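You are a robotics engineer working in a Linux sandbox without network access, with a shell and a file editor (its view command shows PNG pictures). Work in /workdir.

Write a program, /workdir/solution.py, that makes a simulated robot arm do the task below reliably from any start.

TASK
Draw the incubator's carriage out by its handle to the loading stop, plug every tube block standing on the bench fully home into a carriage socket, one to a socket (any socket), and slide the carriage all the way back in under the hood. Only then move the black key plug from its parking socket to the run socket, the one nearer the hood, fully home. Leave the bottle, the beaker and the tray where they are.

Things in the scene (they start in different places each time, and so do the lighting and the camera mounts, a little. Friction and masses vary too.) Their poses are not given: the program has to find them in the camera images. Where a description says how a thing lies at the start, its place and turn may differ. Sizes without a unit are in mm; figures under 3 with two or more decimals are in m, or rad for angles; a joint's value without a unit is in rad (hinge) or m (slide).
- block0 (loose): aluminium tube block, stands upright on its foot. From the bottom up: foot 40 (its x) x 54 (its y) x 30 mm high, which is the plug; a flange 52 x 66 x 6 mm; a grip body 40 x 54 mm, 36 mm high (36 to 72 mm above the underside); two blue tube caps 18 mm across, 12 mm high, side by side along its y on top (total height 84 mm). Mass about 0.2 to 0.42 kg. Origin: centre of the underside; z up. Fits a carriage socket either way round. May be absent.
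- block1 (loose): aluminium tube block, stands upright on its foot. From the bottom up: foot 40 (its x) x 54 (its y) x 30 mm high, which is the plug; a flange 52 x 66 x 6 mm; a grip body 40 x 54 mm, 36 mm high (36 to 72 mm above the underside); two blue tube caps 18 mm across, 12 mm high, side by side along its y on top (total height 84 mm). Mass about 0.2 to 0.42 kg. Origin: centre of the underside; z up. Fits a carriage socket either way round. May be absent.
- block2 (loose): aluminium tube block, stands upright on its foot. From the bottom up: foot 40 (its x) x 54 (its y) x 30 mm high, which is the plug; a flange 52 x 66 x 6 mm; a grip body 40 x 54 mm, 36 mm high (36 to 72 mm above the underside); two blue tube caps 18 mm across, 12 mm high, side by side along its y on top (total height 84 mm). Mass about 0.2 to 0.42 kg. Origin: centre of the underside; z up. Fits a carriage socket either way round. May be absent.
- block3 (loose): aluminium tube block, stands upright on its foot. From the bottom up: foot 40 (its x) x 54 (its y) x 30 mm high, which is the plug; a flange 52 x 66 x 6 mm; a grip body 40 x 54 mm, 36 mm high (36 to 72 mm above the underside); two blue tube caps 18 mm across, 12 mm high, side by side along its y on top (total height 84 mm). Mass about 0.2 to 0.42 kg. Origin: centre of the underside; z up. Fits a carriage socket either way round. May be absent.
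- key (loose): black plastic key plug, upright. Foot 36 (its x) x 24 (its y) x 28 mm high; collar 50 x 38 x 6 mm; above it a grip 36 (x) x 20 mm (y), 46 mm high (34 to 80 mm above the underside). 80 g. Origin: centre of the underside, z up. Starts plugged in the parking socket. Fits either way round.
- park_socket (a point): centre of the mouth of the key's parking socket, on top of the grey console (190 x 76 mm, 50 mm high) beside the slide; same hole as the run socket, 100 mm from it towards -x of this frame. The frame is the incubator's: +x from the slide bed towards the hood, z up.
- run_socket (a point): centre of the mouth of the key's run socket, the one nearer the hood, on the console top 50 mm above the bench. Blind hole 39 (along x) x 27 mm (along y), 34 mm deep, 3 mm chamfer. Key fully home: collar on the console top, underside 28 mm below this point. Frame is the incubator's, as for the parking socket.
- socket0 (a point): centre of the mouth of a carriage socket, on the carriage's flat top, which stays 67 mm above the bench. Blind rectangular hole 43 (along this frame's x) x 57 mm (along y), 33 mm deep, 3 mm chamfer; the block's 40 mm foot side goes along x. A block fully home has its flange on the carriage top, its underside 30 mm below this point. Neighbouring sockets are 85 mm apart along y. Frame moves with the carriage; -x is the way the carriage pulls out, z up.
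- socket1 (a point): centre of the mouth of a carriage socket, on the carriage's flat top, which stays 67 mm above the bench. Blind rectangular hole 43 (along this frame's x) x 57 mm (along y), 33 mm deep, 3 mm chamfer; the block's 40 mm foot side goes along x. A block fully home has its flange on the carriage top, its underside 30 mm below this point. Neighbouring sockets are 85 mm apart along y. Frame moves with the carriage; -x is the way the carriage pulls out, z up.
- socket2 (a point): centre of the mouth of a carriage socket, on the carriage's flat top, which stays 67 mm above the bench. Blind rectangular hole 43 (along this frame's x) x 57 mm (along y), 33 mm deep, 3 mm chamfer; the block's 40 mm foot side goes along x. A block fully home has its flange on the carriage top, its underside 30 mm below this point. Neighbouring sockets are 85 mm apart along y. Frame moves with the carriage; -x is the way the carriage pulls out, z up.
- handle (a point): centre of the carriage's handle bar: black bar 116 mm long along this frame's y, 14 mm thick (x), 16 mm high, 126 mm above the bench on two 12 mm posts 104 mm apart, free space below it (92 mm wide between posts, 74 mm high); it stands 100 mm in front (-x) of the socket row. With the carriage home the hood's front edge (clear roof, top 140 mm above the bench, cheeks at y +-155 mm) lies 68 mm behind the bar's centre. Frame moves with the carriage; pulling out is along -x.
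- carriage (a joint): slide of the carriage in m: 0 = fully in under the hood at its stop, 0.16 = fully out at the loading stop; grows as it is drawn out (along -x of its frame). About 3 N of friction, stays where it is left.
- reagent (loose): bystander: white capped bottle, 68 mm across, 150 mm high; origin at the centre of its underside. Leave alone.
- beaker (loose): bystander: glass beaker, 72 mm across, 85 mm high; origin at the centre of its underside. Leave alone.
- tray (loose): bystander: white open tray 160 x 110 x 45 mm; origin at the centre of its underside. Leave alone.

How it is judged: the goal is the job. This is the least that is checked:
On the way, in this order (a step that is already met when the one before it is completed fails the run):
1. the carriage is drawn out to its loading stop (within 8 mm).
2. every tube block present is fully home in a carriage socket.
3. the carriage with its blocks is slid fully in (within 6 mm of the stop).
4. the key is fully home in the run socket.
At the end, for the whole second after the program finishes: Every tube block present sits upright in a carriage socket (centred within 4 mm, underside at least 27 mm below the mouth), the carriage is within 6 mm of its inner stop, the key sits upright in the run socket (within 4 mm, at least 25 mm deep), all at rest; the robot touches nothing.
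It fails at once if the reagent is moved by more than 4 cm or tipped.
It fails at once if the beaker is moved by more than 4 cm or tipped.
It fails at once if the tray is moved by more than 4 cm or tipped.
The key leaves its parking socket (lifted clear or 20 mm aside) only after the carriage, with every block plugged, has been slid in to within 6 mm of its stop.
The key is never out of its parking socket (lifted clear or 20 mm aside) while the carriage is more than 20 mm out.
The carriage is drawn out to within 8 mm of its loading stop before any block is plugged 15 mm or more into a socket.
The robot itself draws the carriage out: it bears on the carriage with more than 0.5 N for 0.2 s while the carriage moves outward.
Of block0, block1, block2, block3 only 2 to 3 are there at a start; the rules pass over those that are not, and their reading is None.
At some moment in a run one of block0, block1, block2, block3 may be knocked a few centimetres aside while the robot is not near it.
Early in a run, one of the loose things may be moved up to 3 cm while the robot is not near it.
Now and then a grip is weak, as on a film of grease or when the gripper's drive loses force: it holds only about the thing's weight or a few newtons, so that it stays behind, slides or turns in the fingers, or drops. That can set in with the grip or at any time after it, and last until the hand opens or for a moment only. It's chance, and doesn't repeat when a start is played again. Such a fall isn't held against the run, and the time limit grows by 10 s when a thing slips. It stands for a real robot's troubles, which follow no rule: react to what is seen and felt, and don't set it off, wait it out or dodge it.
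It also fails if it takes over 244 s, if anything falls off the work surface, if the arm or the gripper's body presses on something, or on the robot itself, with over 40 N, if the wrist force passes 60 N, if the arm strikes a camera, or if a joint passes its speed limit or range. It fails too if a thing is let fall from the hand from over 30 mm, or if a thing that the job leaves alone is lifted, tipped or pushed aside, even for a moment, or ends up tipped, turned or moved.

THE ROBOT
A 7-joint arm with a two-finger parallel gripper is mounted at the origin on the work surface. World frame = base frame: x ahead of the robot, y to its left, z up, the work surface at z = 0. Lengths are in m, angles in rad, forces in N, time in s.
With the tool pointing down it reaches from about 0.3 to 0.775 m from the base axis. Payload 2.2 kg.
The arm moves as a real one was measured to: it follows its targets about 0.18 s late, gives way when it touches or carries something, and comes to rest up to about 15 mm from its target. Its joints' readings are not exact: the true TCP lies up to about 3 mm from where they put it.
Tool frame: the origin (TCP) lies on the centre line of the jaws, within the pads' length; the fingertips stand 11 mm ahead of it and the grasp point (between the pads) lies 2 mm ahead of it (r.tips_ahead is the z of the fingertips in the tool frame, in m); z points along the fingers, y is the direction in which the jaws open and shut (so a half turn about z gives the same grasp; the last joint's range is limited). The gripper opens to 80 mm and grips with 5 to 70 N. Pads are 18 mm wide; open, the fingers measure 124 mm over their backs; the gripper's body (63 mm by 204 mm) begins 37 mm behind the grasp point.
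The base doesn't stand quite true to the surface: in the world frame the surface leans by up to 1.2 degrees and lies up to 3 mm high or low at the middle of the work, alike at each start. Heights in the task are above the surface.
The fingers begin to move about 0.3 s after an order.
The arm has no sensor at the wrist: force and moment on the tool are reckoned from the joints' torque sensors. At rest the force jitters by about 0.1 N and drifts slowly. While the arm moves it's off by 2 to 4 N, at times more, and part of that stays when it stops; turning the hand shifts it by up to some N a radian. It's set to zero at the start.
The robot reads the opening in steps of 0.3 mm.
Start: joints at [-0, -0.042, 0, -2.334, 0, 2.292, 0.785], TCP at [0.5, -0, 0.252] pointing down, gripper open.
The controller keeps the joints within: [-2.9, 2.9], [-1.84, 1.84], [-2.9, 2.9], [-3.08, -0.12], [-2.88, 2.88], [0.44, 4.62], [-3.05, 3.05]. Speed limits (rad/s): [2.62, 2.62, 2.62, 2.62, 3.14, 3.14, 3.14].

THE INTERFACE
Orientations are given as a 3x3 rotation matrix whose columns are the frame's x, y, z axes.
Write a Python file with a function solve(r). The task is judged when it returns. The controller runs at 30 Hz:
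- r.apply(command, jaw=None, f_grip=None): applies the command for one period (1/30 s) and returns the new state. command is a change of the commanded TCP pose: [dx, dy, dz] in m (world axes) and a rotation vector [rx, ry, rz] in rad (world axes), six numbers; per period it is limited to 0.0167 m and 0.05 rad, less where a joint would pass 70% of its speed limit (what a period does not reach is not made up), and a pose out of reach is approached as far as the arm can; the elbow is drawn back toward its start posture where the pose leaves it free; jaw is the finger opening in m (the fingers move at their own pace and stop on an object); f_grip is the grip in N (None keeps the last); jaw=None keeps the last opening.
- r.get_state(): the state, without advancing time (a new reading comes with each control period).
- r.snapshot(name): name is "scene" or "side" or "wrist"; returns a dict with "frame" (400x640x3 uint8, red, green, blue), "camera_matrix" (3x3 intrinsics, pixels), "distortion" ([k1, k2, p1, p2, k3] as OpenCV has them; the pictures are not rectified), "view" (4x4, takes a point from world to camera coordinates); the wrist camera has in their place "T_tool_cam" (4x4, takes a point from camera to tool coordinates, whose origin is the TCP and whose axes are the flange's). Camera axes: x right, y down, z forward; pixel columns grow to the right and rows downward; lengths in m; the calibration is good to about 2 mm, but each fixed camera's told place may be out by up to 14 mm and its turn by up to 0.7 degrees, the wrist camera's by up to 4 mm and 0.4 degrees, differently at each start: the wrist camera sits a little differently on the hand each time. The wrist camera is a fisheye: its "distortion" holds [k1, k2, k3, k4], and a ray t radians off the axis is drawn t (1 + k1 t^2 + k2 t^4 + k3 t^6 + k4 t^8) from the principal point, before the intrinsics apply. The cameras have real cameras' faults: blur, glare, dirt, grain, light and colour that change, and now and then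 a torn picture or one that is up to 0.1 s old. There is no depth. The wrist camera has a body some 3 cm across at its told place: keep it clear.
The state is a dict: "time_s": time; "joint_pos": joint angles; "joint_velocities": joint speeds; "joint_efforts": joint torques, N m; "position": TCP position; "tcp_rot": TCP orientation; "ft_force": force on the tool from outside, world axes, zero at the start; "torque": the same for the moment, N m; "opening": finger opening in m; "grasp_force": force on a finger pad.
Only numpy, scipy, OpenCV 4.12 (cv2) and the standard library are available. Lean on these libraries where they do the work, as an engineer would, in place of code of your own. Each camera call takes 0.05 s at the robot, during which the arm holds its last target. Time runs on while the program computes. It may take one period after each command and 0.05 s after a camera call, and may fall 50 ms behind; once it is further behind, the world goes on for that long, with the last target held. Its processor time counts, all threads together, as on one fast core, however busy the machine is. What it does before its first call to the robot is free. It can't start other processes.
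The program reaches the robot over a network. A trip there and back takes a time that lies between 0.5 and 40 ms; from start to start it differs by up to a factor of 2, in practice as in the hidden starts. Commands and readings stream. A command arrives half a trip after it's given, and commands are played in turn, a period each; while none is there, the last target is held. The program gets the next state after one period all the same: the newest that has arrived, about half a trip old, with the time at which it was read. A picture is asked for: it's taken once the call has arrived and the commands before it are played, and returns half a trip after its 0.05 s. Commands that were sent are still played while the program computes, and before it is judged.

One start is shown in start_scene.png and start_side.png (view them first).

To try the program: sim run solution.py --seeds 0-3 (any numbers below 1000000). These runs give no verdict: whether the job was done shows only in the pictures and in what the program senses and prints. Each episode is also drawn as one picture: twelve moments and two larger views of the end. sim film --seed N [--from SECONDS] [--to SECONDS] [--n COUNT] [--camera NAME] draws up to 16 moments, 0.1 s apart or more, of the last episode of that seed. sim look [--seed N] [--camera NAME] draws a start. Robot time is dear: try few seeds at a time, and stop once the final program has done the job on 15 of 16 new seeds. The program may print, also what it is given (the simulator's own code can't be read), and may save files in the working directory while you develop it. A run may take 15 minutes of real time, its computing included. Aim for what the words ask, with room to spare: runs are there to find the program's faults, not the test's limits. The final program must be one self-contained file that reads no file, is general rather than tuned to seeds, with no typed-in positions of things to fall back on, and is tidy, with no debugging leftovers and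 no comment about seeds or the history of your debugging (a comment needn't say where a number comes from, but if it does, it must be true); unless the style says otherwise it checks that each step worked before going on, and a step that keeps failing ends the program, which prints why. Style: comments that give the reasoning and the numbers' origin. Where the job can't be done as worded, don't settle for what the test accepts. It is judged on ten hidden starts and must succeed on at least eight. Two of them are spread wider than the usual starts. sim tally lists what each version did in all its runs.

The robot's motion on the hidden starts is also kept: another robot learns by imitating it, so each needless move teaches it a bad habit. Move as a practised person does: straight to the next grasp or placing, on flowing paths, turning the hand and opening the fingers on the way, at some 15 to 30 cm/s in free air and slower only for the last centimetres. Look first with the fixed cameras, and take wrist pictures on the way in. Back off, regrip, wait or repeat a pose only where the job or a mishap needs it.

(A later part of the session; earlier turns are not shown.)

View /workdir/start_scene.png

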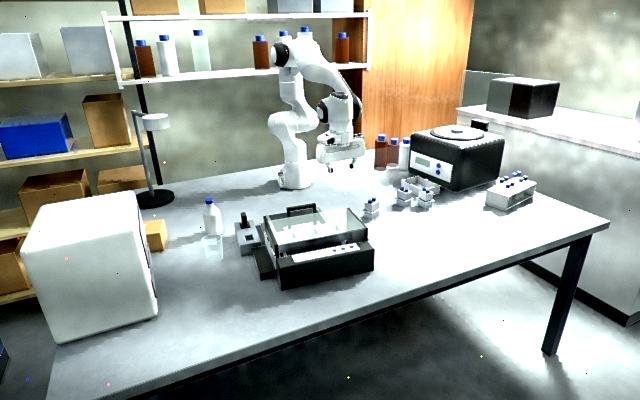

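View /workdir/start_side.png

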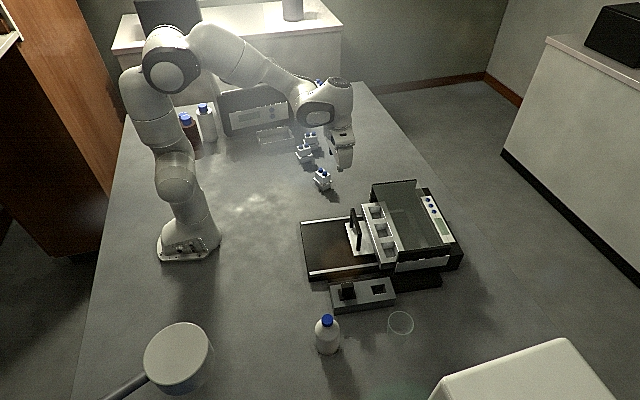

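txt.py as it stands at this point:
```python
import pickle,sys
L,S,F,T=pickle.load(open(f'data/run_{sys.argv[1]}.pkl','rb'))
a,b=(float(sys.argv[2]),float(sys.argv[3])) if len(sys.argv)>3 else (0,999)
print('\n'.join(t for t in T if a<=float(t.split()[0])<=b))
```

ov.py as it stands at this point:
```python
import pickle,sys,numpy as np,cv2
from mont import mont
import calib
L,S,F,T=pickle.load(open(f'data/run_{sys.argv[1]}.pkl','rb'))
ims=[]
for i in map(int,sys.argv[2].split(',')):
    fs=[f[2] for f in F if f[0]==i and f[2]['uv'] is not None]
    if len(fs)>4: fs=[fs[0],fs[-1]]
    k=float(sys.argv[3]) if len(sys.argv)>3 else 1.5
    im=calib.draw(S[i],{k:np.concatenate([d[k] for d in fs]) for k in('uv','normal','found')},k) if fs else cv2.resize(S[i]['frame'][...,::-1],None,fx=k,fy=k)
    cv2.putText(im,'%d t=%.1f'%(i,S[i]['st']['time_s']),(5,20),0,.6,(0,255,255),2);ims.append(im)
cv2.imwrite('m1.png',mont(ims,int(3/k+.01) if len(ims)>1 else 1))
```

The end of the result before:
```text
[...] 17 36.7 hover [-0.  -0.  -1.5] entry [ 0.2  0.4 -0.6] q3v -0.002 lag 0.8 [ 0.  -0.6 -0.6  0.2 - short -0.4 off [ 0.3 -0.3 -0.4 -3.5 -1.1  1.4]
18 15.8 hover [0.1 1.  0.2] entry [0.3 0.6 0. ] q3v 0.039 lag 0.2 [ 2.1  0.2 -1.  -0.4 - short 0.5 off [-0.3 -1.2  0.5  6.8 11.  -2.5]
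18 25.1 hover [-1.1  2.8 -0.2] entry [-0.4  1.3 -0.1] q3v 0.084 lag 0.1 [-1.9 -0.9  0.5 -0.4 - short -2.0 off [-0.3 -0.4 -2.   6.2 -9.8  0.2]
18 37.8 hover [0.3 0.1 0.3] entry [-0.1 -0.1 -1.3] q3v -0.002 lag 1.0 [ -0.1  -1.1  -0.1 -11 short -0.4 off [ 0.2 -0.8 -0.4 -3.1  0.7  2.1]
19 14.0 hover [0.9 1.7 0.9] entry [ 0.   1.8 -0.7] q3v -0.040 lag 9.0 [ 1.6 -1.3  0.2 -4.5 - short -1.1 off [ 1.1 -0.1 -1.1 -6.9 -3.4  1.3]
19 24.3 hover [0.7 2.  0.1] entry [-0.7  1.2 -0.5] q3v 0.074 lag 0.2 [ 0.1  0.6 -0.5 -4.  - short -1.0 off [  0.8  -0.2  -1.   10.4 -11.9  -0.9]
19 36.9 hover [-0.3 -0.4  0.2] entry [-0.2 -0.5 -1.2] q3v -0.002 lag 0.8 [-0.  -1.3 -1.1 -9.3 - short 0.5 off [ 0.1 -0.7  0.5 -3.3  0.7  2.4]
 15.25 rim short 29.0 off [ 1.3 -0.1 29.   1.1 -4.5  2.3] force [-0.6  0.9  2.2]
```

```bash
cd /workdir; cat > scan.py <<'E'
import pickle,numpy as np,re,sys
for s in sys.argv[1:]:
    L,S,F,T=pickle.load(open(f'data/run_{s}.pkl','rb'));o=[];run=0
    for a,b in zip(L,L[1:]):
        run=run+1 if a['grasp_force']>20 else 0
        if run>4 and b['jaw']==0 and b['grasp_force']<.85*a['grasp_force']: o.append('weak@%.1f:%.0f'%(b['time_s'],b['grasp_force']))
    for x in T:
        m=re.search(r'held\[\d+\].*\] ([\d.]+) dx \[(.*?)\]',x)
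        if m:
            d=list(map(float,m[2].split()))
            if float(m[1])>.7 and (abs(d[2])>4 or abs(d[4])>30): o.append('shift@'+x[:6].strip()+str(d))
        m=re.search(r'hover seen (\w+) change \[(.*?)\]',x)
        if m:
            d=np.array(list(map(float,m[2].split())))
            if m[1]=='False' or np.linalg.norm(d[:3])>6: o.append(f'hover{m[1]}@{x[:6].strip()}:{np.linalg.norm(d[:3]):.0f}mm,{d[5]:.0f}')
        if re.search('rim|spot|slipped|stand up',x): o.append(x.strip()[:70])
    print(s,'blocks',sum('choose' in x for x in T),'pics',len(S),o)
E
python3 scan.py $(seq 3 19); python3 txt.py 14 8 18 | cut -c1-170
```

```text
3 blocks 2 pics 24 ['weak@17.9:35', 'weak@17.9:27']
4 blocks 3 pics 29 ['hoverTrue@8.22:16mm,17', '26.46 spot [-273. -148.    0.] across 29', '26.46 spot [-292. -148.    0.] across 21', '28.56 stand up from [-205.  -85.   99.] axis [-99.   3. -13.] to [-365', 'hoverFalse@32.38:0mm,0', 'hoverFalse@32.48:0mm,0', 'hoverFalse@32.58:0mm,0']
5 blocks 2 pics 25 ['hoverTrue@2.94:6mm,2']
6 blocks 2 pics 25 ['weak@10.3:34', 'weak@10.4:25', 'hoverTrue@17.86:7mm,-17']
7 blocks 2 pics 25 ['hoverTrue@16.83:6mm,-18']
8 blocks 4 pics 30 ['hoverTrue@15.96:73mm,-13']
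9 blocks 3 pics 32 ['weak@29.4:33', 'hoverTrue@2.92:8mm,0', 'hoverTrue@27.65:14mm,12', 'shift@33.38[-2.2, 0.1, -5.1, 1.3, 10.0, 0.4]']
10 blocks 3 pics 29 ['weak@10.6:28', 'hoverTrue@17.09:7mm,-15']
11 blocks 2 pics 28 ['hoverTrue@8.90:7mm,-27', 'hoverTrue@21.73:7mm,-7']
12 blocks 3 pics 29 []
13 blocks 3 pics 38 ['weak@42.1:22', 'weak@42.1:8', 'hoverTrue@8.00:18mm,-67', 'hoverTrue@26.70:7mm,-29']
14 blocks 2 pics 27 ['15.25 rim short 29.0 off [ 1.3 -0.1 29.   1.1 -4.5  2.3] force [-0.6  ']
15 blocks 2 pics 26 ['hoverTrue@8.51:9mm,-6', 'hoverTrue@18.40:7mm,10']
16 blocks 4 pics 30 ['hoverTrue@30.96:35mm,2', 'shift@36.64[2.6, 0.0, 5.1, -2.0, -19.9, 3.3]']
17 blocks 2 pics 27 ['hoverTrue@18.47:8mm,41']
18 blocks 3 pics 27 ['hoverTrue@8.43:42mm,-1', 'shift@14.37[1.9, 0.0, 5.7, -1.2, -16.2, 1.0]']
19 blocks 2 pics 27 ['hoverTrue@18.54:14mm,22']
  8.85   inc[6] [24 18 14 14  0  0  0  0] dx [ 0.9 -0.8  1.8  1.2  0.2  0.1  0. ] mount [-0.5 -0.8 -0.7 -3.1 -2.4  5.1] age 6 v 23 q 160.1
  8.92   stand[6] at [-190.  382.    0.] [126 111] 0.88 dx [ 1.5 -1.4  2.1 -0.2  0.9  8.9 15.3] v 23
  8.92 hover seen True change [-1.8  1.   1.6  0.7 -0.3  8.9]
 10.05 closed 53.8 force 50.1 err [ 0.7 -0.4  0.8  5.   2.8 -2.6]
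 10.05 travel top 90 rise 89 across [  83. -462.   14.   -0.    1. -115.] up 0.75 wait 0.10 span 2.84 sink 1.65 down 1.42
 12.28   held[7] [91 77] 0.85 dx [ 0.2  0.6 -1.7 -0.2  2.7  1.5] at [-0.2  0.7 59.1] grip 50.0
 12.32   inc[7] [113  77  71  46  52  50  19   6] dx [-0.  -0.3 -0.9  3.5 -2.3 -3.   0.1] mount [-0.2 -0.7 -0.7 -4.2 -1.2  5.2] age -17 v 236 q 160.1
 13.32   held[8] [91 70] 0.77 dx [ 0.1  0.  -0.2 -0.9 -3.6  2.1] at [-0.3  0.8 58.9] grip 50.0
 13.35   inc[8] [115  85  70  55  51  51  19  16] dx [ 0.6 -2.8 -2.4  0.1  2.5 -0.4 -0.2] mount [-0.7 -1.  -0.9 -1.9 -0.6  5.8] age -5 v 21 q 159.8
 13.35 hover seen True change [ 1.  -2.8 -2.2  1.5 -0.9  1.8]
 15.25 rim short 29.0 off [ 1.3 -0.1 29.   1.1 -4.5  2.3] force [-0.6  0.9  2.2]
 15.25 travel top 24 rise 24 across [-1.  0. -0. -2.  4. -2.] up 0.75 wait 0.00 span 0.80 sink 0.15 down 0.75
 16.31   held[9] [93 71] 0.76 dx [ 0.8 -0.5 -0.8 -1.5 14.4  2.2] at [ 1.4  0.3 58.2] grip 50.0
 16.34   inc[9] [112  82  68  54  51  50  19  16] dx [-0.3  0.   0.4  0.2  1.1  0.2 -0.1] mount [-0.7 -1.  -1.  -1.8 -0.4  5.9] age 12 v 19 q 159.7
 16.34 hover seen True change [-0.9 -0.6 -0.2  0.1 15.5  2.3]
 17.71 lowered short -0.4 off [ 0.1  0.1 -0.4 -1.   0.2  0.4] force [-1.   0.8 -2.8] err [ 0.1  0.2  3.5 -1.   0.   0.4]
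 17.71   held[10] [63 59] 0.94 dx [-0.6 -0.1  0.2 -1.2  1.8  1.2] at [ 0.8  0.3 58.4] grip 50.0
 17.71   inc[10] [95 67 59 52 30 29 24 22] dx [-0.1  0.9  0.1  1.3 -0.5  0.3  0. ] mount [-0.6 -1.  -0.9 -1.9 -1.3  5.6] age 0 v 1 q 159.7
 17.71 seen short -0.6 off [-0.4 -0.7 -0.6 -3.2 -1.1 -1.2]
```

```bash
cd /workdir; python3 - <<'E'
import pickle,numpy as np
for s,t in((3,17.9),(6,10.3),(9,29.4),(10,10.6),(13,42.1)):
    L=pickle.load(open(f'data/run_{s}.pkl','rb'))[0]
    print(s,' '.join('%.0f/%.1f'%(l['grasp_force'],l['opening']*1e3) for l in L if t-.15<l['time_s']<t+.9))
E
python3 txt.py 16 27 37 | cut -c1-160 | grep -v "inc\["; python3 txt.py 18 5 15 | cut -c1-160| grep -v "inc\["; python3 txt.py 9 25 34 | cut -c1-160| grep -v "inc\["; python3 ov.py 16 $(python3 txt.py 16 28 37 | grep "inc\[" | sed 's/.*inc\[\([0-9]*\).*/\1/' | uniq | paste -sd,) 1
```

View /workdir/m1.png

```text
3 50/53.8 50/53.8 50/53.8 35/53.8 27/53.8 50/53.8 50/53.8 50/53.8 50/53.8 50/53.8 50/53.8 50/53.8 50/53.8 50/53.8 50/53.8 50/53.8 50/53.8 50/53.8 50/53.8 50/53.8 50/53.8 50/53.8 50/53.8 50/53.8 50/53.8 50/53.8 50/53.8 50/53.8 50/53.8
6 50/53.8 50/53.8 50/53.8 50/53.8 50/53.8 34/53.8 25/53.8 50/53.8 50/53.8 50/53.8 50/53.8 50/53.8 50/53.8 50/53.8 50/53.8 50/53.8 50/53.8 50/53.8 50/53.8 50/53.8 50/53.8 50/53.8 50/53.8 50/53.8 50/53.8 50/53.8 50/53.8 50/53.8 50/53.8
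9 50/53.8 50/53.8 50/53.8 50/53.8 33/53.8 30/53.8 29/53.8 29/53.8 29/53.8 29/53.8 29/53.8 29/53.8 29/53.8 29/53.8 29/53.8 29/53.8 29/53.8 29/53.8 29/53.8 29/53.8 29/53.8 29/53.8 29/53.8 29/53.8 29/53.8 29/53.8 29/53.8 29/53.8 29/53.8 29/53.8 29/53.8
10 50/53.8 50/53.8 50/53.8 50/53.8 28/53.8 24/53.8 50/53.8 50/53.8 50/53.8 50/53.8 50/53.8 50/53.8 50/53.8 50/53.8 50/53.8 50/53.8 50/53.8 50/53.8 50/53.8 50/53.8 50/53.8 50/53.8 50/53.8 50/53.8 50/53.8 50/53.8 50/53.8 50/53.8 50/53.8
13 30/35.8 30/35.8 30/35.8 22/35.8 8/36.1 6/36.1 30/35.8 30/35.8 30/35.8 30/35.8 30/35.8 30/35.8 30/35.8 30/35.8 30/35.8 30/35.8 30/35.8 30/35.8 30/35.8 30/35.8 30/35.8 30/35.8 30/35.8 30/35.8 30/35.8 30/35.8 30/35.8 30/35.8 30/35.8
 27.10 choose cost 5.78 blk [-283.  512.    1.] lean 0.00 of 1 grasp 2 socket 2
 27.10 travel top 56 rise 23 across [-101.  519.  -13.   -7.   -9. 1871.] up 0.75 wait 0.30 span 3.20 sink 2.00 down 1.60
 30.89   stand[16] at [-283.  512.    0.] [130  32] 0.25 dx [  0.1   8.8  -0.3  -0.5  -0.2 -15.6   0.4] v 28
 30.96   stand[16] at [-283.  546.    0.] [113 100] 0.88 dx [ -0.4  -0.6   2.1  -0.1  -0.3 -11.8  17.5] v 28
 30.96 hover seen True change [ 1.2 34.7  0.6 -0.   0.2  1.7]
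 30.96 choose cost 4.08 blk [-284.  547.    2.] lean 0.00 of 1 grasp 2 socket 2
 30.96 travel top 15 rise 15 across [ 1. 35. -1. -0.  0.  2.] up 0.75 wait 0.00 span 0.80 sink 0.15 down 0.75
 32.06   stand[17] at [-284.  547.    0.] [131 104] 0.79 dx [ 1.2  0.3  2.   0.2  1.2 -2.5 14.2] v 24
 32.06 hover seen True change [ 0.6 -1.2 -0.1  1.5  0.1 -2.5]
 33.19 closed 53.8 force 50.0 err [ 0.3 -0.   0.4  2.2  3.3 -1.6]
 33.19 travel top 89 rise 88 across [ 103. -465.   12.   -1.   -0. 1279.] up 0.75 wait 0.10 span 2.88 sink 1.65 down 1.44
 35.42   held[18] [94 56] 0.60 dx [ 0.9 -0.9 -2.4 -0.2  9.5 -1.5] at [ 1.4 -0.9 57.9] grip 49.9
 35.45   held[18] [94 51] 0.54 dx [ 0.3 -0.8 -7.6 -1.4  3.  -0.2] at [ 0.4 -0.7 60.7] grip 49.9
 35.48   held[18] [94 53] 0.56 dx [ 0.7 -0.9 -2.9  0.8 -4.3 -0.7] at [ 5.1 -0.9 59.3] grip 49.9
 35.52   held[18] [92 56] 0.61 dx [ 0.6 -1.1 -5.4  0.2 19.2 -0.2] at [-3.1 -1.1 56.8] grip 49.9
 35.55   held[18] [119  42] 0.35 dx [-4.7 -0.1 -4.2  0.7 -0.1 -0.9] at [-4.8 -0.2 72.2] grip 49.9
 35.58   held[18] [93 53] 0.57 dx [ 2.8 -0.6  3.5 -2.  -9.   1.4] at [ 2.3 -0.5 55.8] grip 49.9
 35.62   held[18] [126  20] 0.16 dx [-0.3 -0.8 -0.2  0.4 -1.2 -0.6] at [-0.5 -0.9 84.2] grip 49.9
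 36.48   held[19] [94 62] 0.66 dx [ 1.5 -0.1 -0.9 -1.1 11.   2.7] at [ 3.5 -0.9 57. ] grip 49.9
 36.51   held[19] [94 60] 0.64 dx [-0.1 -0.  -5.4 -1.5  3.3  0.8] at [ 1.4 -0.8 60.5] grip 49.9
 36.54   held[19] [94 63] 0.67 dx [ -0.   -0.1  -0.3  -0.  -11.9   1. ] at [ 5.2 -1.  59.4] grip 49.9
 36.58   held[19] [92 54] 0.59 dx [-0.1 -0.1 -3.4 -0.   8.5  0.5] at [-2.8 -1.  56.5] grip 49.9
 36.61   held[19] [122  38] 0.31 dx [ -4.6   0.5  -2.1   0.6 -18.4  -0.8] at [-4.6 -0.5 71.8] grip 49.9
 36.64   held[19] [93 73] 0.78 dx [  2.6   0.    5.1  -2.  -19.9   3.3] at [ 2.9 -0.8 55.1] grip 49.9
 36.67 hover seen True change [ 4.3 -2.1 -3.5 -4.  18.2  4.6]
  5.34 slid 132.2 of 132.0 felt True behind 4.7 open 14.0
  5.78 choose cost 3.53 blk [-317.  359.   -0.] lean 0.00 of 2 grasp 0 socket 0
  5.78 travel top 34 rise -12 across [-12. 365.  -9.   2.   9. 850.] up 0.75 wait 0.05 span 2.21 sink 1.30 down 1.10
  7.53   stand[5] at [-334.  319.   -0.] [120  45] 0.38 dx [  0.5   0.1   0.9  -0.2  -0.1 -73.4   5.5] v 253
  8.37   stand[6] at [-317.  359.    0.] [138  18] 0.13 dx [-9.3 -2.4  1.   0.3 -0.4 39.3  4. ] v 21
  8.43   stand[6] at [-337.  325.    0.] [115  89] 0.77 dx [  4.7  -0.7   0.3  -0.1   0.9 207.4   0.6] v 21
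  8.43 hover seen True change [-22.5 -35.6   1.1   0.8   0.6  -1.2]
  8.43 choose cost 2.55 blk [-335.  321.    0.] lean 0.00 of 2 grasp 0 socket 0
  8.43 travel top 14 rise 14 across [-23. -36.   1.   1.   1.  -1.] up 0.75 wait 0.25 span 0.80 sink 0.45 down 0.75
  9.83   stand[7] at [-335.  321.    0.] [129 106] 0.82 dx [ 1.  -0.5  1.1  0.3 -0.9  0.8  7.3] v 18
  9.83 hover seen True change [-0.2  1.1  0.7 -0.2  0.3  0.8]
 11.00 closed 53.8 force 49.9 err [ 0.1  0.1  0.   1.6  2.5 -5.2]
 11.00 travel top 157 rise 89 across [ 123. -426.   12.   -0.   -1.  716.] up 1.23 wait 0.20 span 2.68 sink 1.65 down 1.34
 13.20   held[8] [93 63] 0.68 dx [ 0.9 -0.  -1.8 -0.1  6.5 -1.2] at [ 1.1 -0.  58.2] grip 49.9
 13.23   held[8] [92 44] 0.48 dx [-3.1 -0.1 -6.3  1.7  3.8 -0.7] at [-3.  -0.2 61.8] grip 49.9
 13.27   held[8] [94 59] 0.63 dx [ 0.3 -0.  -2.1 -0.1 -8.2 -1.1] at [ 4.5 -0.  59.8] grip 49.9
 13.30   held[8] [92 57] 0.62 dx [ 0.2 -0.1 -4.6  0.7 12.6 -0.2] at [-3.9 -0.1 57.3] grip 49.9
 13.33   held[8] [122  32] 0.26 dx [ -3.9   0.2  -4.    0.1 -14.1  -0.2] at [-5.1  0.2 72. ] grip 49.9
 13.37   held[8] [93 58] 0.62 dx [ 2.2  0.1  4.5 -2.8 -6.2  2.4] at [ 1.8  0.3 56.5] grip 49.9
 13.40   held[8] [128  26] 0.20 dx [ 4.5 -0.6  2.3 -0.  12.3  0.8] at [ 5.4 -0.6 86.4] grip 49.9
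 14.20   held[9] [93 57] 0.61 dx [ 0.2 -0.1 -0.1  0.4  0.4 -0.5] at [ 1.3 -0.1 58.1] grip 49.9
 14.23   held[9] [94 57] 0.61 dx [-0.1  0.2 -5.8 -0.3 -6.5 -0.7] at [ 0.6  0.3 60.5] grip 49.9
 14.27   held[9] [94 61] 0.65 dx [ -0.1   0.   -0.4   0.  -14.4  -0.5] at [ 4.7  0.  59.6] grip 49.9
 14.30   held[9] [92 60] 0.65 dx [-0.4 -0.1 -3.1  0.7  7.9 -0.4] at [-3.5 -0.1 57. ] grip 49.9
 14.33   held[9] [121  33] 0.27 dx [ -4.1   0.3  -2.8  -0.  -21.7  -1.3] at [-4.6  0.3 71.4] grip 49.9
 14.37   held[9] [93 68] 0.73 dx [  1.9   0.    5.7  -1.2 -16.2   1. ] at [ 2.2  0.1 56. ] grip 49.9
 14.40   held[9] [114  35] 0.31 dx [ 4.4 -0.4  3.1  0.2 16.1  0. ] at [ 6.8 -0.4 85.3] grip 49.9
 14.43 hover seen True change [ 2.1  0.2 -1.  -0.4 -0.8  0.9]
 26.52   stand[15] at [-102.  574.   -0.] [135  97] 0.72 dx [  1.6   0.3  -1.   -0.5   0.8 -68.7  -8.6] v 236
 27.65   stand[16] at [-104.  575.    0.] [130 106] 0.82 dx [-4.1 12.9  0.7 -1.3  0.9 12.4 13. ] v 26
 27.65 hover seen True change [ -0.6 -13.5   2.    0.7  -0.4  12.4]
 28.05   stand[17] at [-106.  561.    0.] [143 112] 0.78 dx [ 0.1  0.9  1.8 -0.1  1.6 -7.2  8.3] v 17
 28.05 hover seen True change [-0.4 -0.7  1.1 -1.4 -0.2 -7.2]
 29.22 closed 53.8 force 50.0 err [-0.3 -0.3  0.3  0.   0.1 -1. ]
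 29.22 travel top 89 rise 89 across [ -13. -478.   11.    0.    1.  428.] up 0.75 wait 0.10 span 2.89 sink 1.65 down 1.45
 31.48   held[18] [91 79] 0.87 dx [-0.7 -0.3 -1.4  0.2  7.6 -0.8] at [-0.  -0.3 58.9] grip 29.1
 32.51   held[19] [91 83] 0.91 dx [ 0.4 -0.2 -0.4  1.  -1.3  0.9] at [ 0.3 -0.5 58.5] grip 29.1
 32.54 hover seen True change [-0.1 -0.4  0.5 -1.6 -2.   0.4]
 33.38 lowered short 21.4 off [  2.7   1.8  21.4  10.4 -10.9  -2.9] force [-3.1 -1.1  6.5] err [  1.7   2.   25.4  11.3 -10.   -2.7]
 33.38   held[20] [80 66] 0.82 dx [-2.2  0.1 -5.1  1.3 10.   0.4] at [-1.3 -0.6 53.4] grip 50.0
 33.38 seen short 26.9 off [  1.1   1.5  26.9  11.7 -21.5  -3.6]
 33.38 travel top 27 rise 27 across [  0.  -1.   0. -13.  20.   3.] up 0.75 wait 0.00 span 0.80 sink 0.15 down 0.75
```

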